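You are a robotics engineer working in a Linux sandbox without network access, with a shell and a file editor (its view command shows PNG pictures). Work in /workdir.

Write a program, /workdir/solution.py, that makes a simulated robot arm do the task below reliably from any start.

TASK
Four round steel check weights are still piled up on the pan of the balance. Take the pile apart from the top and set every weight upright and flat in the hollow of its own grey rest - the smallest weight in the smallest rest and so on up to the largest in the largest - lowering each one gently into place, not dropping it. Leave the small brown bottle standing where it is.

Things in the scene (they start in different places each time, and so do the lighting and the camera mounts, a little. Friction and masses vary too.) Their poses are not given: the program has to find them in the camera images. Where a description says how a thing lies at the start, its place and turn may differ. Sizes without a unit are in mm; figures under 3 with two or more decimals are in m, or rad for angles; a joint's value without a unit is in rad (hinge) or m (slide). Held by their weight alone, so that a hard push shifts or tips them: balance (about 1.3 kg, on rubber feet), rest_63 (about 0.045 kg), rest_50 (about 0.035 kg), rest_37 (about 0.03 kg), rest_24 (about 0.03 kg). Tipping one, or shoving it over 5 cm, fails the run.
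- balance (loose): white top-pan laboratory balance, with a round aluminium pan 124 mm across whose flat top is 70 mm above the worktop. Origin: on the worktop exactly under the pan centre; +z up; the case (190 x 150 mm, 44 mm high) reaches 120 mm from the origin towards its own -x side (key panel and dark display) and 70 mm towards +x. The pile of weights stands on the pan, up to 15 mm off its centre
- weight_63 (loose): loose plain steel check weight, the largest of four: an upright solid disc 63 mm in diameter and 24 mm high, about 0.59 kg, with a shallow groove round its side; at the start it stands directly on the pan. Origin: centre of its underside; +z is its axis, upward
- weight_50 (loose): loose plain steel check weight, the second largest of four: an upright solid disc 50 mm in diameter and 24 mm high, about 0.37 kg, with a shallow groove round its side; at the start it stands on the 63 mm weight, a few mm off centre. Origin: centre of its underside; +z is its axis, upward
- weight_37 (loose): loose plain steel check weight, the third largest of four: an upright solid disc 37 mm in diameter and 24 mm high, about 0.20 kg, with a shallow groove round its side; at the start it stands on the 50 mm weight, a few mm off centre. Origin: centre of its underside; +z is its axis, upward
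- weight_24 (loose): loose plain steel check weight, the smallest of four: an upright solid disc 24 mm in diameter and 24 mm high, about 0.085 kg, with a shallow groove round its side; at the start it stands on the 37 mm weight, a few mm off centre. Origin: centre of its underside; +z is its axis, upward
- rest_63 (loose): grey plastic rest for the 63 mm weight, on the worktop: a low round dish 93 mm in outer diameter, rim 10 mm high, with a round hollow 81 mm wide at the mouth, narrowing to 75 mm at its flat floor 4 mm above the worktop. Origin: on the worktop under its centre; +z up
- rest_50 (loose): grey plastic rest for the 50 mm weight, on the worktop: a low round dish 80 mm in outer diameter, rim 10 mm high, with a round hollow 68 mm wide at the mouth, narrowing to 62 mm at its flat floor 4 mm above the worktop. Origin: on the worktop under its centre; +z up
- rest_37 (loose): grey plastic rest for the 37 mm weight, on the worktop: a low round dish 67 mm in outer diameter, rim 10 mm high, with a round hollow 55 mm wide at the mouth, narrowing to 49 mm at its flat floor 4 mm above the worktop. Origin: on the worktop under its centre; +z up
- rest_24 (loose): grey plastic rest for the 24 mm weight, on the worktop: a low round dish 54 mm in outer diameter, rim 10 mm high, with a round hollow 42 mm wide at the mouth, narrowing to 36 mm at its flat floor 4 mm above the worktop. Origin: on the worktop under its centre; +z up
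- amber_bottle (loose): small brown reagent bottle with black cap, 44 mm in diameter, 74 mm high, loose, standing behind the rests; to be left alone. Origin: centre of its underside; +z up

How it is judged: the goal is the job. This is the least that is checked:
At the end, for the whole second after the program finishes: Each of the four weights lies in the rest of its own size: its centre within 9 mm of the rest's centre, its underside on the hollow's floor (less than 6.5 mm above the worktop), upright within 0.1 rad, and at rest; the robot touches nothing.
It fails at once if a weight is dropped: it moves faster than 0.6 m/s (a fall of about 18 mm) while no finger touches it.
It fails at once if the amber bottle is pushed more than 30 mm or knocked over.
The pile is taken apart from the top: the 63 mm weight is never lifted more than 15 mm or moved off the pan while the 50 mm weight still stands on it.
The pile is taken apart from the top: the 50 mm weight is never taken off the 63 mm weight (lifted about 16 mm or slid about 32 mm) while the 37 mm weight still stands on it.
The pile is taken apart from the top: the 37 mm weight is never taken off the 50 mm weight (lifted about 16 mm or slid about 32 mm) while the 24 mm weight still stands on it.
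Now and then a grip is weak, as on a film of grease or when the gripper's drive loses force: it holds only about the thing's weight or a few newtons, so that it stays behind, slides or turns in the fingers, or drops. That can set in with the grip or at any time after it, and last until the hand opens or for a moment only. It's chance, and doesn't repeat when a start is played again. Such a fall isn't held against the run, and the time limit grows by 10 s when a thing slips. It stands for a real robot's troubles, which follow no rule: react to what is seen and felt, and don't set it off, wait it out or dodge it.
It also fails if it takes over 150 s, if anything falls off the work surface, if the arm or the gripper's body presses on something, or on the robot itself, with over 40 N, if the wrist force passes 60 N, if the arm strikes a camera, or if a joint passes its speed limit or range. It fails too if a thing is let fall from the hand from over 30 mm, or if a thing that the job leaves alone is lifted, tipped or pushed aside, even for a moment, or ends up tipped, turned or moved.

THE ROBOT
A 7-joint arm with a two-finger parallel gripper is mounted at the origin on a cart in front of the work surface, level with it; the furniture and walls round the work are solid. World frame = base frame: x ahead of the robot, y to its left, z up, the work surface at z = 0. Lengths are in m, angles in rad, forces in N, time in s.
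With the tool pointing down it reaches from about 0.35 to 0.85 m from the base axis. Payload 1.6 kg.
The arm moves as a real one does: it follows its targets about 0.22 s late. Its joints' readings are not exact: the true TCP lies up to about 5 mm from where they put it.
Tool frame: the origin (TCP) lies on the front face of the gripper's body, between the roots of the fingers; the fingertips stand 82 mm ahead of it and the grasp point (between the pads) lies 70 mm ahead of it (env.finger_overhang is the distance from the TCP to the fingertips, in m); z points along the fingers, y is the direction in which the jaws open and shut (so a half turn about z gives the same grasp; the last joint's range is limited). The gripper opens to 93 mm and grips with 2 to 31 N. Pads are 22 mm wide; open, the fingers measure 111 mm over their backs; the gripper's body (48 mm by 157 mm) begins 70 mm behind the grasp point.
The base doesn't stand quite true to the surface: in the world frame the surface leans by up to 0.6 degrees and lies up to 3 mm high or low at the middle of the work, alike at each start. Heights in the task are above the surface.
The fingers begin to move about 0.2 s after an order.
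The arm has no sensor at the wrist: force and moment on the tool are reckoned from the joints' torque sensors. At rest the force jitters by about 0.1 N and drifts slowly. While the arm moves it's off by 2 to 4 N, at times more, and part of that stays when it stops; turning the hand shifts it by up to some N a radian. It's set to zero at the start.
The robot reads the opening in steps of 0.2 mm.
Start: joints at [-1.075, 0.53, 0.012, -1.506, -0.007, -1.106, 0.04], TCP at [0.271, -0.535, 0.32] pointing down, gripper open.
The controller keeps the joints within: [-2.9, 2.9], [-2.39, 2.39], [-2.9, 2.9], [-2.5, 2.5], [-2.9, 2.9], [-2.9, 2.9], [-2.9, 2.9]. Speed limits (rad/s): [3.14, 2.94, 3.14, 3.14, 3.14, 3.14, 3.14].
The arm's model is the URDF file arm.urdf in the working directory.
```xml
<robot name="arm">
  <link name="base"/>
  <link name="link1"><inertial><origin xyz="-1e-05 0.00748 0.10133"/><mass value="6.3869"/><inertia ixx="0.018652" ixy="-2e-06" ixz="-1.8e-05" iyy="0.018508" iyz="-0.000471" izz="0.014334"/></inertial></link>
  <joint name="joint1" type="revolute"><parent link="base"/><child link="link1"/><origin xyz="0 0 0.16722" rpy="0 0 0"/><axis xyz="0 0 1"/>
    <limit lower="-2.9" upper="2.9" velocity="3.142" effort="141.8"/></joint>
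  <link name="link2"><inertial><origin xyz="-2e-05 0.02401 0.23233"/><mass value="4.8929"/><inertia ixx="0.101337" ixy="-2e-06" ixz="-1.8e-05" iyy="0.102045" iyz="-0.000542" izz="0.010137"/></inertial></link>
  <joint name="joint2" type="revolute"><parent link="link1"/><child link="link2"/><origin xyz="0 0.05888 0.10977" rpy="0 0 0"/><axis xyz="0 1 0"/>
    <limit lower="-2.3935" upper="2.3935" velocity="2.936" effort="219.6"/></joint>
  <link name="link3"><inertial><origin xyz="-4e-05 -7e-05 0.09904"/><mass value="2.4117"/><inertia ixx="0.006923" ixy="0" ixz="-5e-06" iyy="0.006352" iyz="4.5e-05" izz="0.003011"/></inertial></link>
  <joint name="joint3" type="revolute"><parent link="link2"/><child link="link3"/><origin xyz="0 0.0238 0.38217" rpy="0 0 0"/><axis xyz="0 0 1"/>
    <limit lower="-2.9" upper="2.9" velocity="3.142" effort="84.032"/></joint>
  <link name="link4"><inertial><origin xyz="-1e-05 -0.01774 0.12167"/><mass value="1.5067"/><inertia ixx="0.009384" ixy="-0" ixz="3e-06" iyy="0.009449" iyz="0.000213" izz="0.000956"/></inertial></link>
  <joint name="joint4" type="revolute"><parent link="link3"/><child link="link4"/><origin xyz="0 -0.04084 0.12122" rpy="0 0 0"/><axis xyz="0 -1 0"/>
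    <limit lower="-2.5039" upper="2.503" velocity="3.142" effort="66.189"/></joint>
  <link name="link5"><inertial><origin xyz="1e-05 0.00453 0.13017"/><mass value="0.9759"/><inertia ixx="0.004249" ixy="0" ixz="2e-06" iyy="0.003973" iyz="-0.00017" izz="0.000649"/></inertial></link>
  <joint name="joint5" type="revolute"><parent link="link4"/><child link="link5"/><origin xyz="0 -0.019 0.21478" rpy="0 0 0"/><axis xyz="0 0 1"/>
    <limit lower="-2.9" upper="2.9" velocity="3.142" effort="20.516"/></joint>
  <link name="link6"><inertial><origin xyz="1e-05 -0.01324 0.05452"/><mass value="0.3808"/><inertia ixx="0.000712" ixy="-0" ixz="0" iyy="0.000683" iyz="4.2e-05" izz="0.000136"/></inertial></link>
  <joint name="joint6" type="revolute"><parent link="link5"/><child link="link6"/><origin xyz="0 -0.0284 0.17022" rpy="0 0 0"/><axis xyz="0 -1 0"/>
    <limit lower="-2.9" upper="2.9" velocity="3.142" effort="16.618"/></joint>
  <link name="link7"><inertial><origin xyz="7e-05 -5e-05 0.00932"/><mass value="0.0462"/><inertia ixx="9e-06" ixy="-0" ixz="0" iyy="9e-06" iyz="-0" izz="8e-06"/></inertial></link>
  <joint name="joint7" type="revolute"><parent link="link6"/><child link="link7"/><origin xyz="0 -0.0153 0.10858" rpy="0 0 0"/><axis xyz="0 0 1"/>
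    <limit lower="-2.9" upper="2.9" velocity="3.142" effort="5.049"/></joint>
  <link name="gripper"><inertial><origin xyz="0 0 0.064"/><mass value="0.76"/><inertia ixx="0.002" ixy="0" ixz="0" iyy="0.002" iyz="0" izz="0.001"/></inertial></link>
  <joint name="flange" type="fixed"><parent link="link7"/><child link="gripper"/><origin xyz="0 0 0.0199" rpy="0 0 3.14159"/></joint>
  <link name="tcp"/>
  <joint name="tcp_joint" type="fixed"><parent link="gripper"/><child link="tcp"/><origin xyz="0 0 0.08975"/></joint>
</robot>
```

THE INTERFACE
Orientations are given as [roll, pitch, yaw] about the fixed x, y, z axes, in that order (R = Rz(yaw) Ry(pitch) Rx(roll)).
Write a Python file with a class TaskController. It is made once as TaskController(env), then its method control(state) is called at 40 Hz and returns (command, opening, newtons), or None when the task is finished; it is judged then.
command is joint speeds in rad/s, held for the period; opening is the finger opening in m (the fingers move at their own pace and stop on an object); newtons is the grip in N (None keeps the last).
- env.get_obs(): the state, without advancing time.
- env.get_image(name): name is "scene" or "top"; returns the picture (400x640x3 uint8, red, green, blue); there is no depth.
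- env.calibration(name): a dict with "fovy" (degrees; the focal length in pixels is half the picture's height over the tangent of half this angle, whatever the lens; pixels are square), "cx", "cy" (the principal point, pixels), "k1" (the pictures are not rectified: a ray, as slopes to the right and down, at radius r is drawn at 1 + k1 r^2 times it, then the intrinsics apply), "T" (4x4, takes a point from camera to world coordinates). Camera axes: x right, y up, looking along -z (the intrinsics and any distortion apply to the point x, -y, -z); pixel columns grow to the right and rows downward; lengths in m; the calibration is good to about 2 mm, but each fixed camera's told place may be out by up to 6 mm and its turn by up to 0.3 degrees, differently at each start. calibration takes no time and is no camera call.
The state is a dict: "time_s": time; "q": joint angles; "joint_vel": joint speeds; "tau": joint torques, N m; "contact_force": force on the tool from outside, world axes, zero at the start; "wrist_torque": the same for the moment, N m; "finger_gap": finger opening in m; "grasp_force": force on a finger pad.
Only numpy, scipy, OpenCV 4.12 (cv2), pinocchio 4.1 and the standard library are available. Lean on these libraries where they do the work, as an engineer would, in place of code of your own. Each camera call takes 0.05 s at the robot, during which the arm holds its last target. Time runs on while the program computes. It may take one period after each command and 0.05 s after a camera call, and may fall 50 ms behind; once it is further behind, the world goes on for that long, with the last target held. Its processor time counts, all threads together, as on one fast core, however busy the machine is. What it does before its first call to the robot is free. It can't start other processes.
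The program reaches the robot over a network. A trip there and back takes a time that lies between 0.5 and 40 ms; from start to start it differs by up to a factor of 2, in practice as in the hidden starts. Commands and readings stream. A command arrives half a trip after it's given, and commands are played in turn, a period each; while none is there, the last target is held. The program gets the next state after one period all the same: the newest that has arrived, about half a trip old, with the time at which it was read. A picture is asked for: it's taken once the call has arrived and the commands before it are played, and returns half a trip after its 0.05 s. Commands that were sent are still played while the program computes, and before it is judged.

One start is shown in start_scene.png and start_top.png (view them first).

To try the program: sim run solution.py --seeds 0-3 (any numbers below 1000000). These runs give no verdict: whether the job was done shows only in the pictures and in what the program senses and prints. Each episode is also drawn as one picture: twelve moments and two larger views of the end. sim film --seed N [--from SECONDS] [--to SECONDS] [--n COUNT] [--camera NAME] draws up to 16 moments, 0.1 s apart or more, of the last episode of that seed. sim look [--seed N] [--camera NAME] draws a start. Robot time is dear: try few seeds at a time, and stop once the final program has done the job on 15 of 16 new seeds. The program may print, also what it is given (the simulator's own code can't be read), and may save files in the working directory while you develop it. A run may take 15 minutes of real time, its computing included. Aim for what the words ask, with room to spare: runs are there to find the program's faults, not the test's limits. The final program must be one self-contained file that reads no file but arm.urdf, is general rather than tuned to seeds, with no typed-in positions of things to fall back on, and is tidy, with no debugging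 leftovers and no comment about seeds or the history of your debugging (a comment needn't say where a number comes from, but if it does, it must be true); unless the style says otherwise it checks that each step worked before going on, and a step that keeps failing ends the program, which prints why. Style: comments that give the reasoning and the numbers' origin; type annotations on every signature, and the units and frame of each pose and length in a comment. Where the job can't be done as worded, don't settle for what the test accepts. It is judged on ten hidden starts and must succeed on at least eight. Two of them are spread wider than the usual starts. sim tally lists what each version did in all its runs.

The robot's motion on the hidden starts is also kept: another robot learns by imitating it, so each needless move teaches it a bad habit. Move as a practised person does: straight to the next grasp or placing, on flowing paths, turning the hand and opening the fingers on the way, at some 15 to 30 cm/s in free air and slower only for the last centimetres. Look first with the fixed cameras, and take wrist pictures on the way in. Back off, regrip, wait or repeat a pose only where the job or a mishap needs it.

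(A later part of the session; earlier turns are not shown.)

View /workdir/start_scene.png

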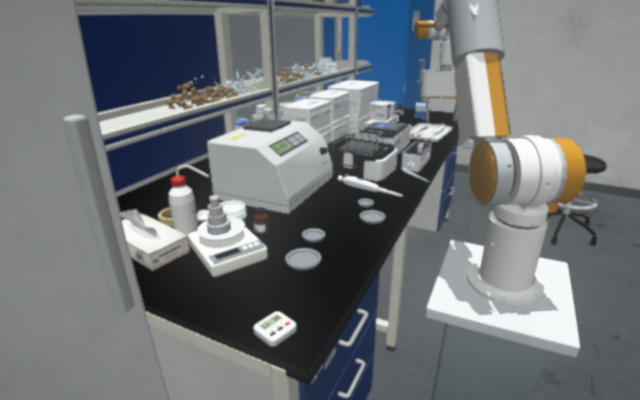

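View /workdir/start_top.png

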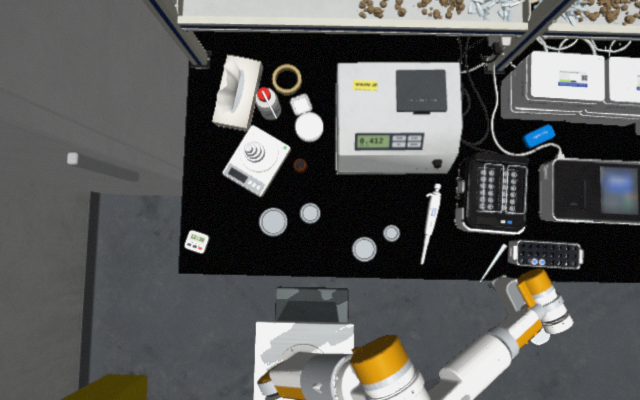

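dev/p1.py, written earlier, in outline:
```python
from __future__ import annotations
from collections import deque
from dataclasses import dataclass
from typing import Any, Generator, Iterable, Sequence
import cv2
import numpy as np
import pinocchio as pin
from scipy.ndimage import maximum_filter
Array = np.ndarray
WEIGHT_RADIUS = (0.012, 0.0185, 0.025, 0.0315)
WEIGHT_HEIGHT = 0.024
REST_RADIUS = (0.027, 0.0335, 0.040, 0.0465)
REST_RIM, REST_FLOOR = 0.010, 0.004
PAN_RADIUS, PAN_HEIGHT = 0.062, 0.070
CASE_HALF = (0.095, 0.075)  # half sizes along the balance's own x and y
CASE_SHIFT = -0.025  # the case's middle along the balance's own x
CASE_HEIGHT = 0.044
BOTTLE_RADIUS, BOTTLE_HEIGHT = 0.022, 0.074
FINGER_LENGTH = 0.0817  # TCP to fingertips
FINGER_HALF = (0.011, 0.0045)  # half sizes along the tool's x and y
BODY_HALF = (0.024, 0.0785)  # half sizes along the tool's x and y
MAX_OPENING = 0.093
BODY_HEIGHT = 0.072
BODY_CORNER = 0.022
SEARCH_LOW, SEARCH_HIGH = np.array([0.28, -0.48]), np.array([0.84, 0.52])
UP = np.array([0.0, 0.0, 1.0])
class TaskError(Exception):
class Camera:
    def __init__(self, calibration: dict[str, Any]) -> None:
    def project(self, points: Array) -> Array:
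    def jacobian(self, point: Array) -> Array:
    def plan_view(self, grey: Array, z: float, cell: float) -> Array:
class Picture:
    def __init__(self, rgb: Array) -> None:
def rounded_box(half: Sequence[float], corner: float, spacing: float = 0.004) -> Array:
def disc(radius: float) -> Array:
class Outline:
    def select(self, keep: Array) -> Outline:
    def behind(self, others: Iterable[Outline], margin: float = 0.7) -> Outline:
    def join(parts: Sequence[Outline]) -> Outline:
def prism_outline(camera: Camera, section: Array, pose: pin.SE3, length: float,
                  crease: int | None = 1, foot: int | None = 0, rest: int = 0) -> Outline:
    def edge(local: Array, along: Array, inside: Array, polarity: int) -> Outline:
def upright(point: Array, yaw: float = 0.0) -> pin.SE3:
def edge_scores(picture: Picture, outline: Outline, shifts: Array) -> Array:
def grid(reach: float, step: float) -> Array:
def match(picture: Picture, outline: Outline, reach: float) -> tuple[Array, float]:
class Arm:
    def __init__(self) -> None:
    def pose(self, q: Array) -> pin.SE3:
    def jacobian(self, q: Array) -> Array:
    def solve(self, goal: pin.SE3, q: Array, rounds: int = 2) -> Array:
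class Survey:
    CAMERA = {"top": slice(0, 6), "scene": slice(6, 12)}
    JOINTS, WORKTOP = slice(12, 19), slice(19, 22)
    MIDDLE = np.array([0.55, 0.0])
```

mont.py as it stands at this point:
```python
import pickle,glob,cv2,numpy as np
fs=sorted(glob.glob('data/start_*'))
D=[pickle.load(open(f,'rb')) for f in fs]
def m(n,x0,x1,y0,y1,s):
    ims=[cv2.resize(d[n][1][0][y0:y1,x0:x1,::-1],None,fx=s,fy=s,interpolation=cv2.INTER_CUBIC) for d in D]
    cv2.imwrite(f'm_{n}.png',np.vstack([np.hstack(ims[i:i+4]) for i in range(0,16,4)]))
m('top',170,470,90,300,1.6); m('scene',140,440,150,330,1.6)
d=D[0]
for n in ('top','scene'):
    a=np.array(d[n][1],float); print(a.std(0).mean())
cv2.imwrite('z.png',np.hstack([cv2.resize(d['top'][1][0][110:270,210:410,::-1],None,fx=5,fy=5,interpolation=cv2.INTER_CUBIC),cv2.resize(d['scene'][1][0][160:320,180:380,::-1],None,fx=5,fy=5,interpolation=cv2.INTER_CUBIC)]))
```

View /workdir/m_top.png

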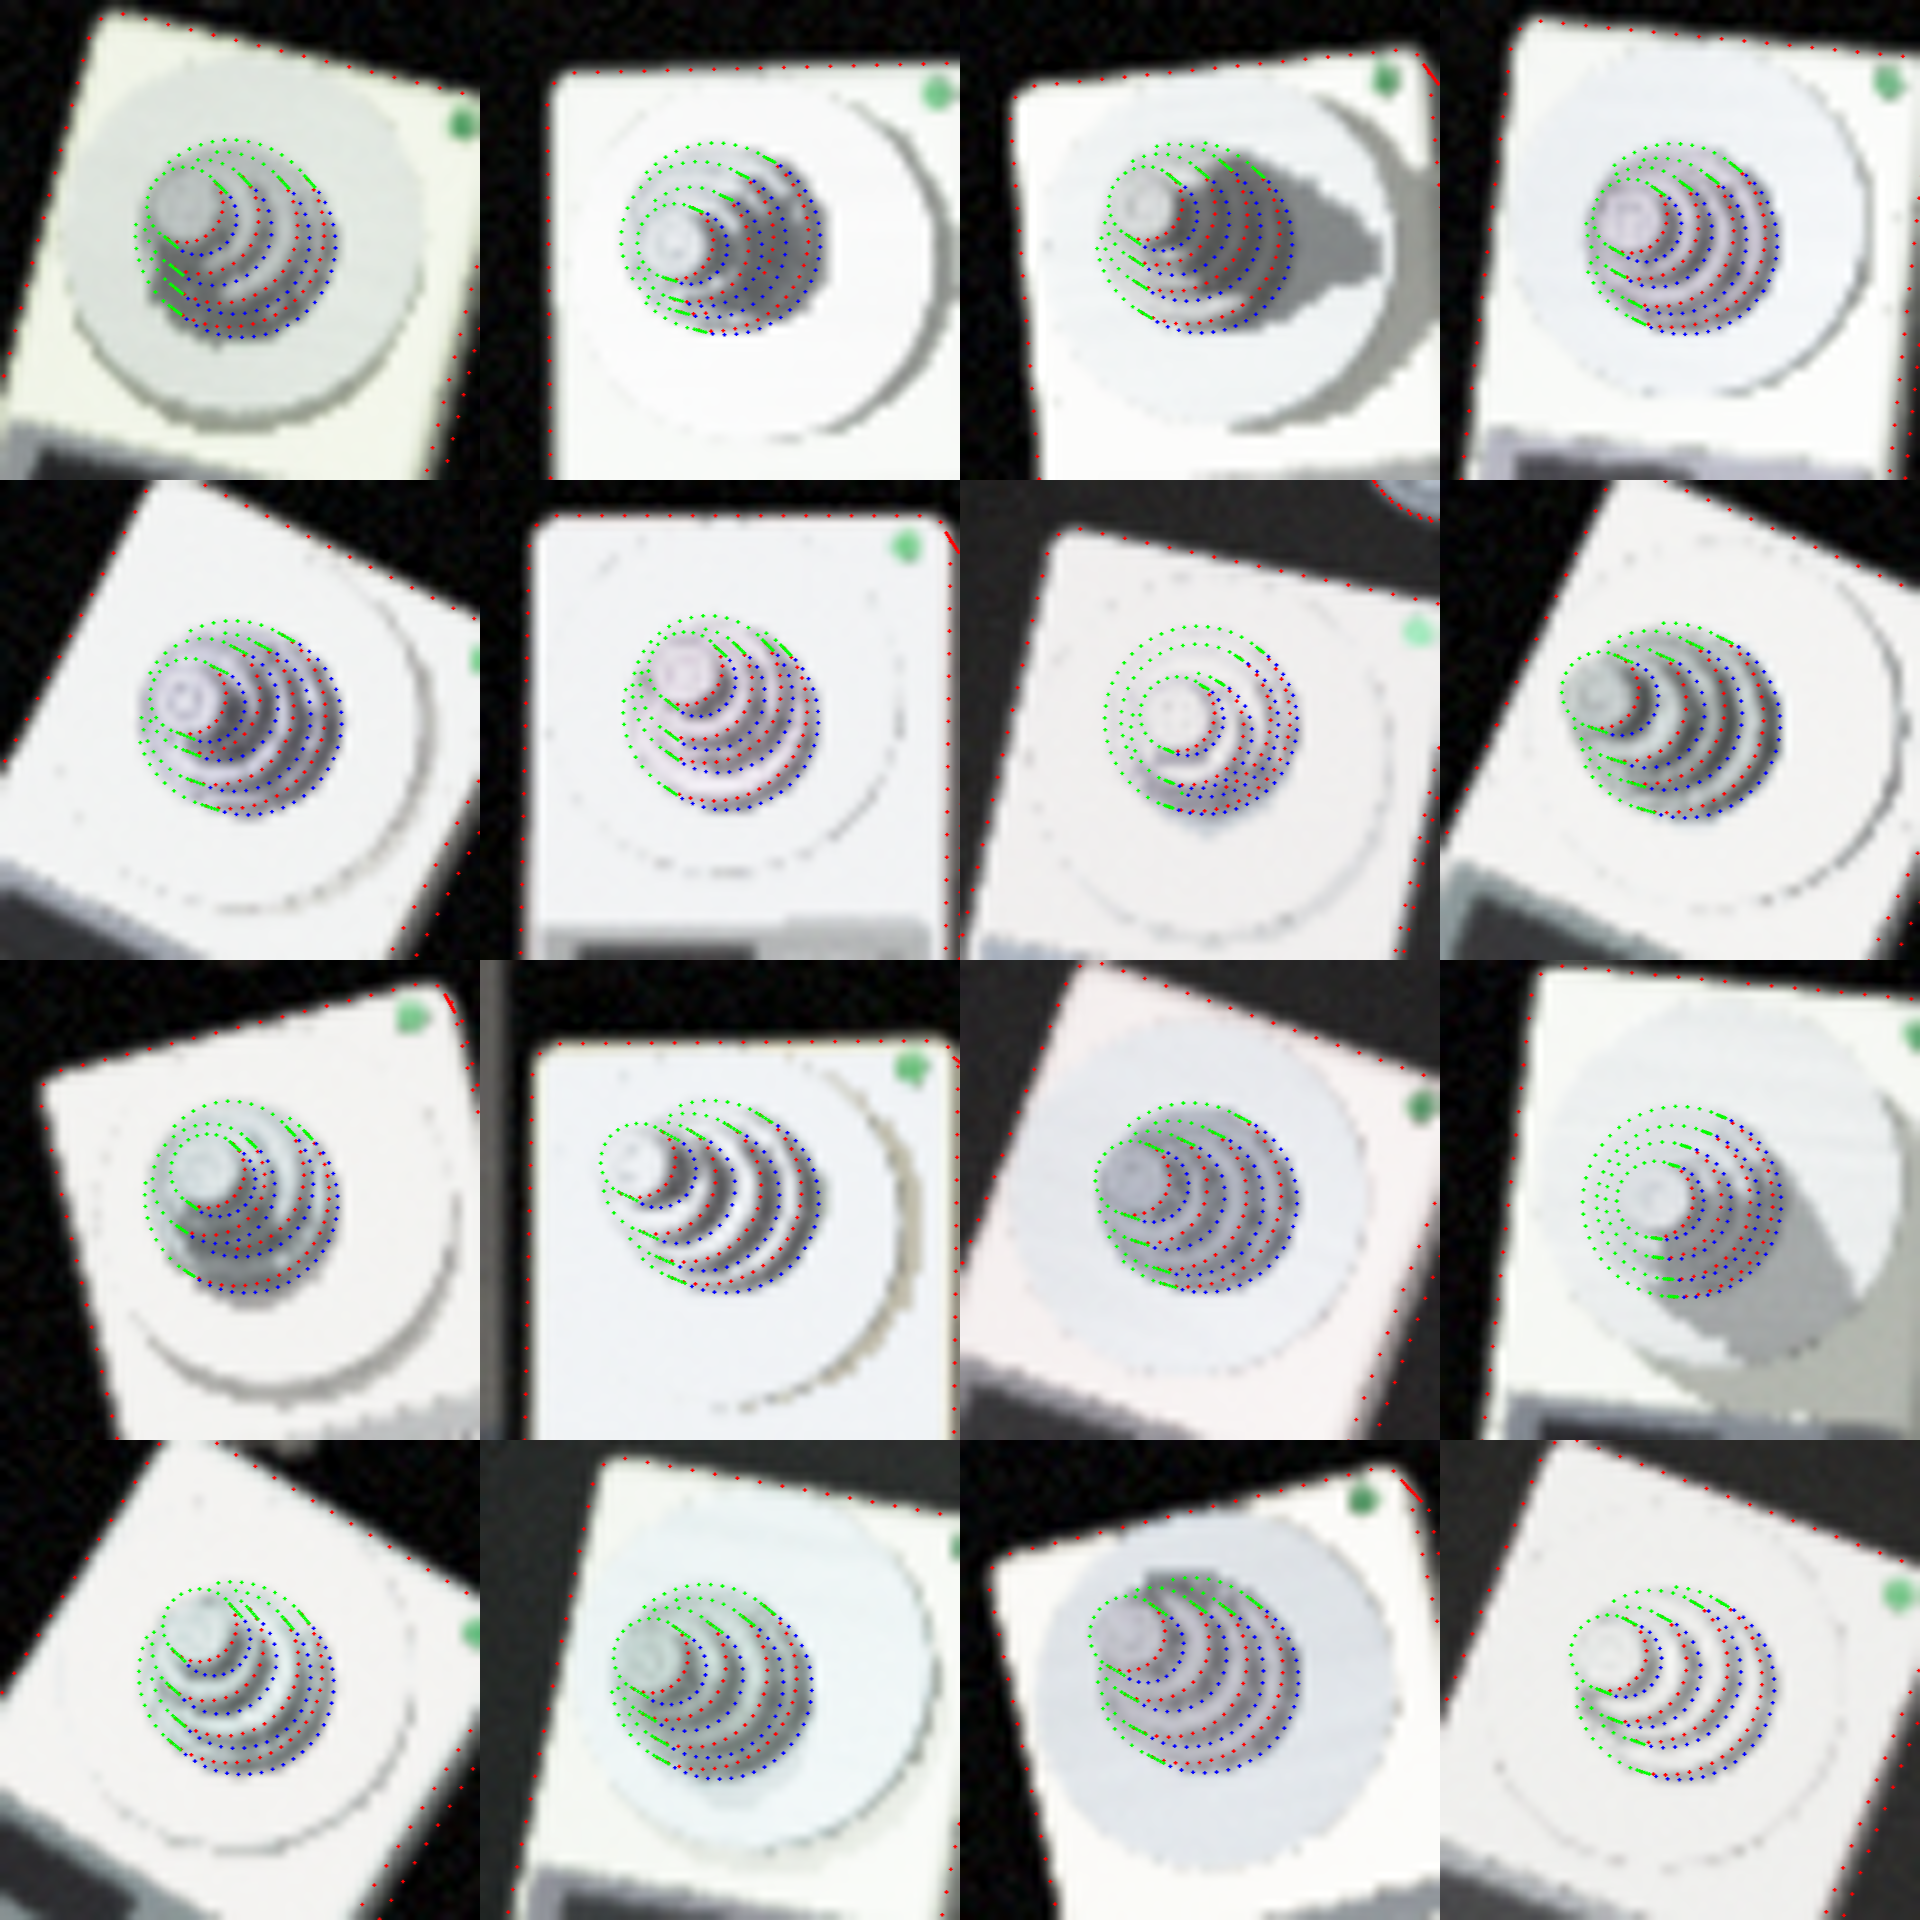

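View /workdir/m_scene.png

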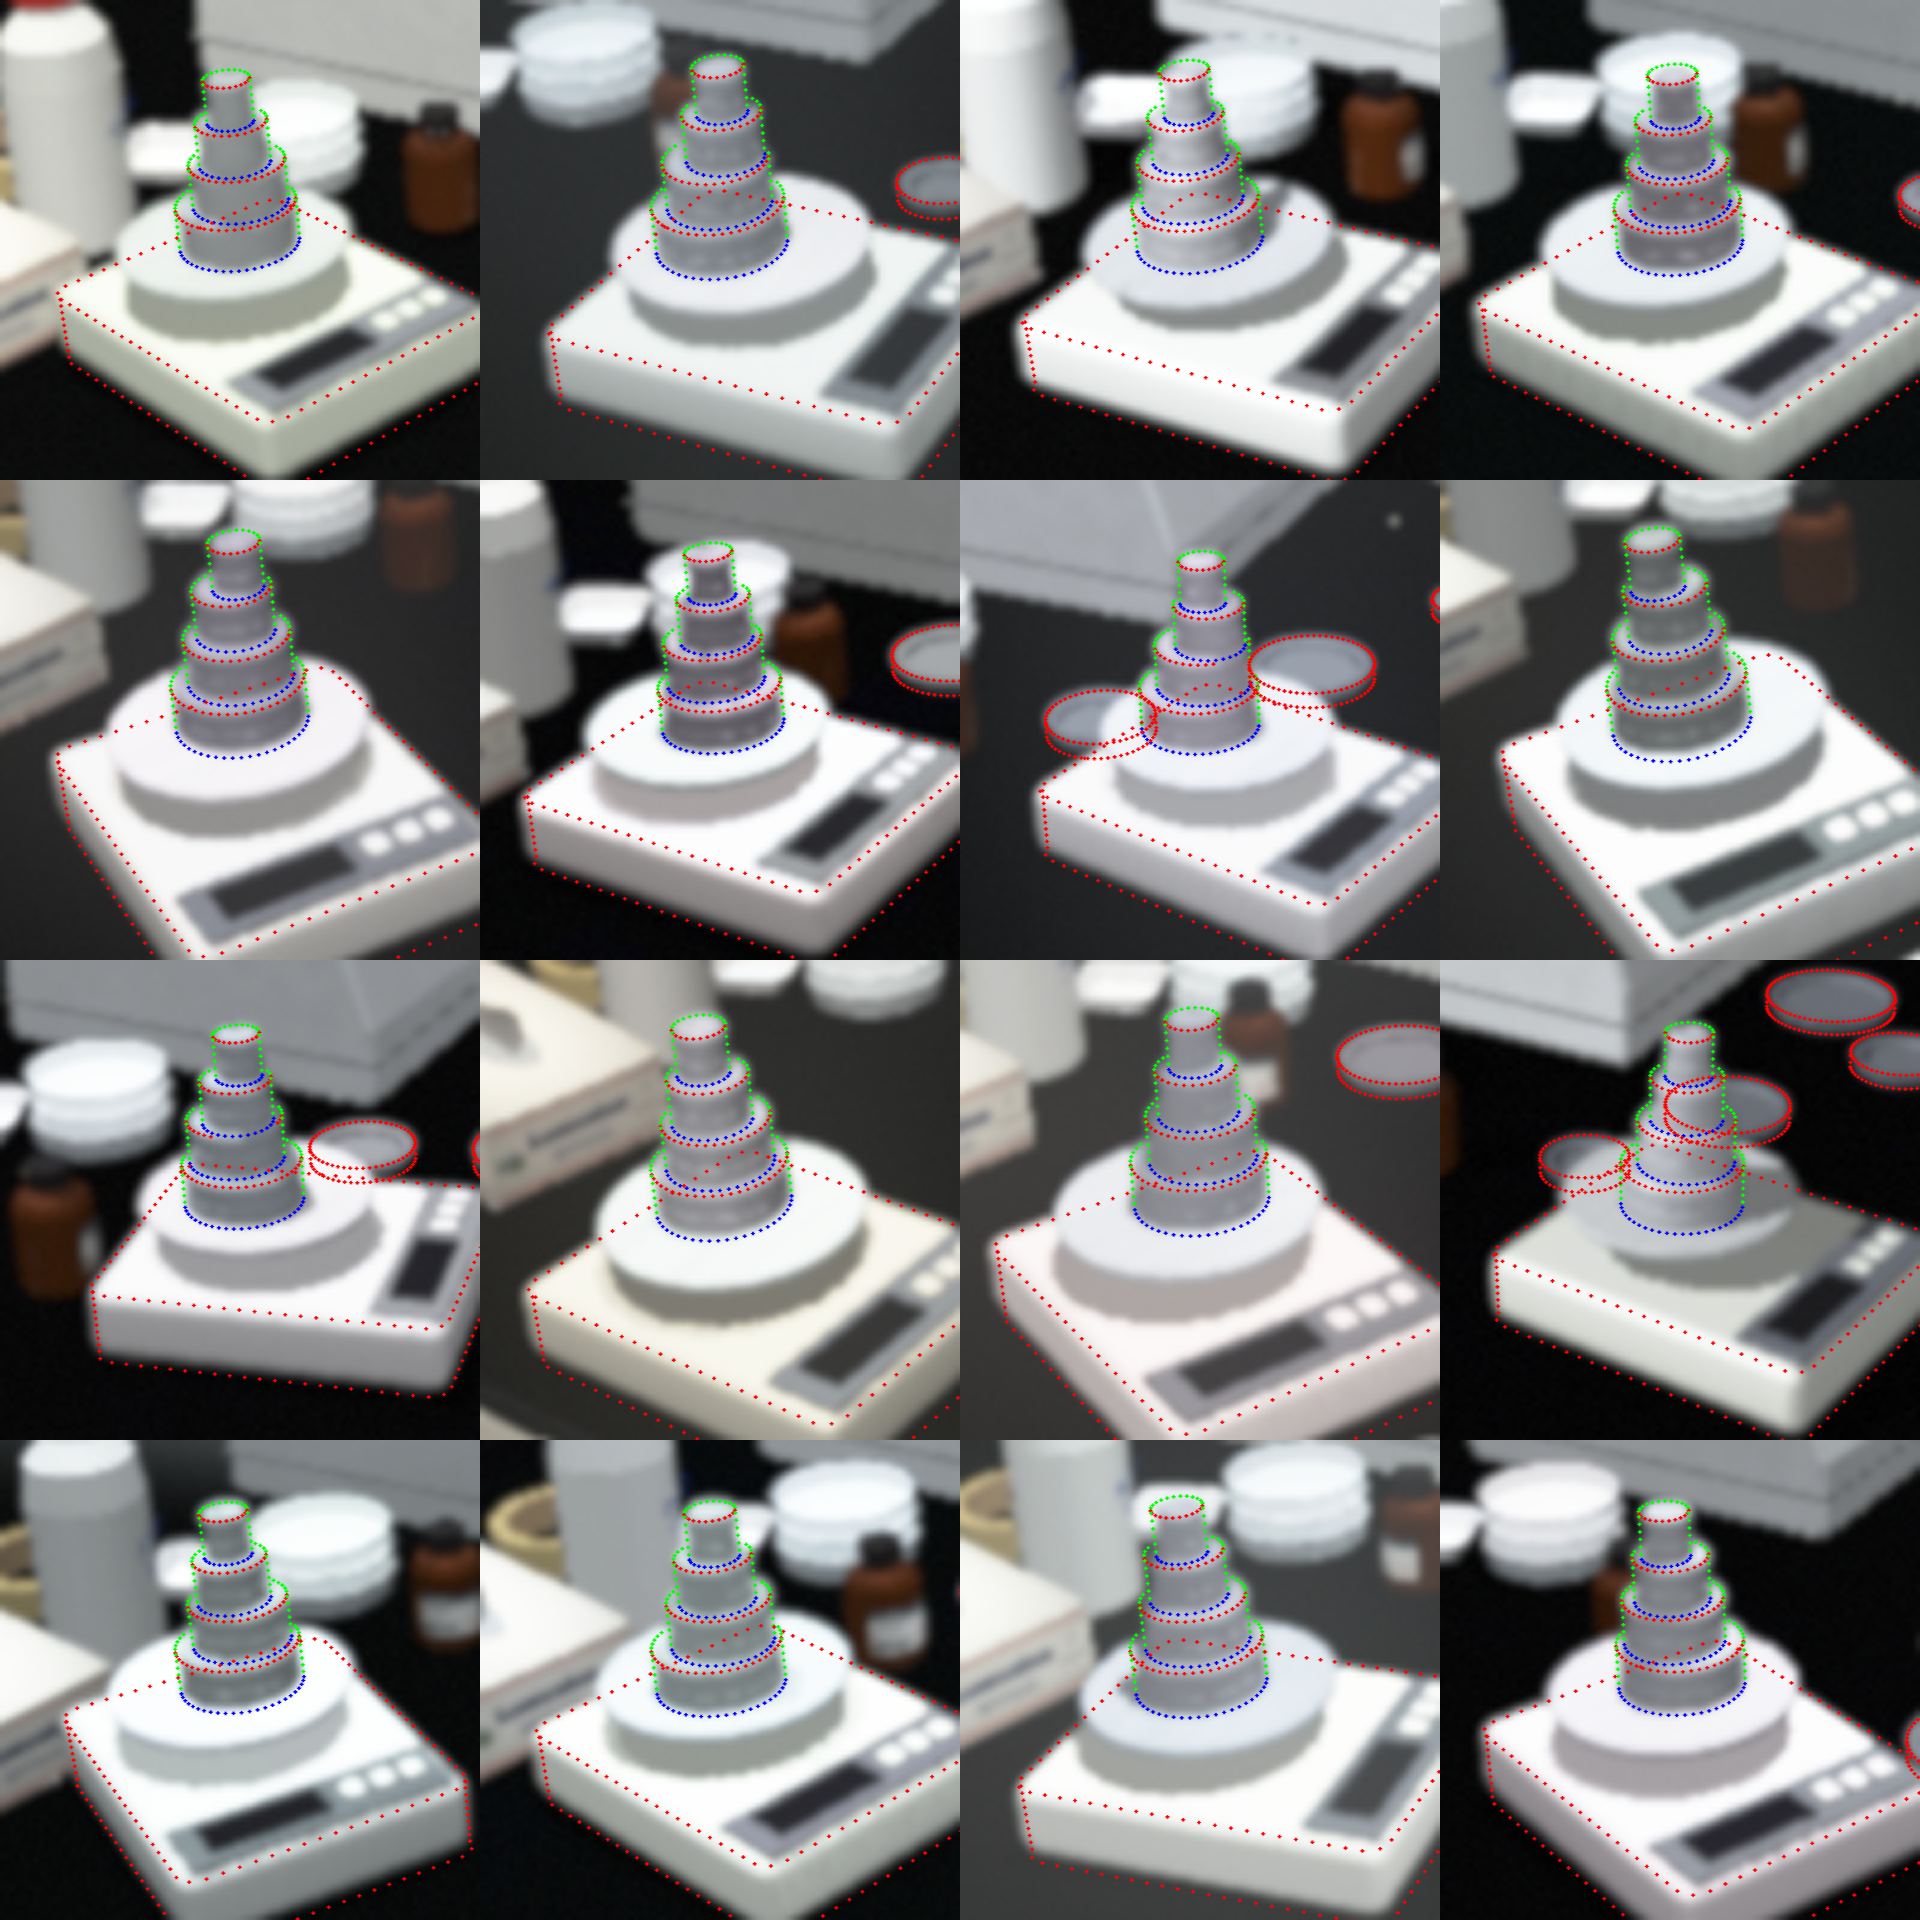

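```bash
cd /workdir; cat > dev/t2.py <<'E'
import sys,pickle,glob,time; sys.path.insert(0,'dev')
from p1 import *
from scipy.optimize import minimize
np.set_printoptions(precision=2,suppress=True,linewidth=200)
S=[]
for f in sorted(glob.glob('data/start_*')):
    D=pickle.load(open(f,'rb'))
    sv=Survey(Arm(),{n:D[n][0] for n in D}); sc=Scene(sv); P={n:Picture(D[n][1][0]) for n in ('top','scene')}
    sc.first_look(P); S.append((sv,sc,P))
# residual of each edge group relative to the pan (scene) / far rim (top), vertical mm
for view in ('scene','top'):
  R=[]
  for sv,sc,P in S:
    cam=sv.cameras[view]; b=sv.point('balance')
    pan=prism_outline(cam,PAN_SECTION,upright(b+.067*UP),.003,foot=None); pile=prism_outline(cam,disc(.042),upright(b+.07*UP),.096)
    row=[]
    J=cam.jacobian(b+.044*UP); 
    o=pan.behind([pile]); s=match(P[view],o,2)[0]
    c=prism_outline(cam,CASE_SECTION,upright(b+.004*UP,sc.balance_yaw),.04,crease=1,foot=-1,rest=0).behind([pan,pile])
    if view=='top': s*=0
    for k in (0,1,-1):
        e=c.select(c.polarity==k); e.polarity[:]=1
        u=e.normals/np.linalg.norm(e.normals,axis=1,keepdims=True)
        ts=np.arange(-3,3,.05); sco=[edge_scores(P[view],Outline(e.pixels+s+t*u,e.normals,e.polarity),np.zeros((1,2)))[0] for t in ts]
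        row.append(ts[np.argmax(sco)]/np.linalg.norm(J[:,0 if view=='top' else 2])*1000)
    R.append(row+list(s))
  print(view); print(np.array(R)); print(np.median(R,0))
E
OMP_NUM_THREADS=1 python3 dev/t2.py
```

```text
scene
[[-1.18  5.31 -4.72 -0.5  -0.55]
 [-0.41  4.54 -5.77 -0.6   0.1 ]
 [ 0.86  5.6  -5.74 -0.55  0.2 ]
 [-0.    5.76 -4.03 -0.75 -0.3 ]
 [-0.56  4.59 -5.57 -0.75 -0.8 ]
 [ 0.72  5.65 -4.63 -0.5  -0.05]
 [-0.3   5.39 -5.39 -0.6  -0.25]
 [-0.8   4.52 -5.72 -0.6  -0.8 ]
 [-0.15  5.46 -3.98 -0.2  -0.1 ]
 [-0.    4.08 -6.8  -0.65 -0.3 ]
 [-1.08  5.11 -4.98 -0.9  -0.85]
 [ 0.44  5.15 -6.03 -0.15  0.4 ]
 [-0.73  5.23 -3.78 -0.4  -0.6 ]
 [-0.    5.64 -4.23 -0.5  -0.15]
 [-0.69  5.08 -6.17 -0.45  0.05]
 [-1.96  4.76 -4.76 -0.3  -0.65]]
[-0.36  5.19 -5.19 -0.52 -0.28]
top
[[-0.   -0.   -2.9  -0.   -0.  ]
 [-0.32  1.44 -2.88 -0.   -0.  ]
 [-0.    0.83 -2.81 -0.   -0.  ]
 [-0.16  0.49 -2.62 -0.   -0.  ]
 [-0.48 -0.16 -8.5  -0.   -0.  ]
 [-0.66  1.16 -2.81 -0.   -0.  ]
 [-0.65  0.65 -2.28 -0.   -0.  ]
 [-0.16  0.48 -7.32 -0.   -0.  ]
 [-0.66  0.49 -1.64 -0.   -0.  ]
 [-0.33  0.33 -2.62 -0.   -0.  ]
 [-0.49  3.44 -3.6   0.   -0.  ]
 [-0.16  0.95 -1.74 -0.   -0.  ]
 [-0.17 -0.   -7.65  0.   -0.  ]
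 [-0.49  0.33 -2.44 -0.   -0.  ]
 [-0.49  1.78 -3.08 -0.   -0.  ]
 [-0.8   0.64 -5.45 -0.   -0.  ]]
[-0.4   0.57 -2.84  0.    0.  ]
```

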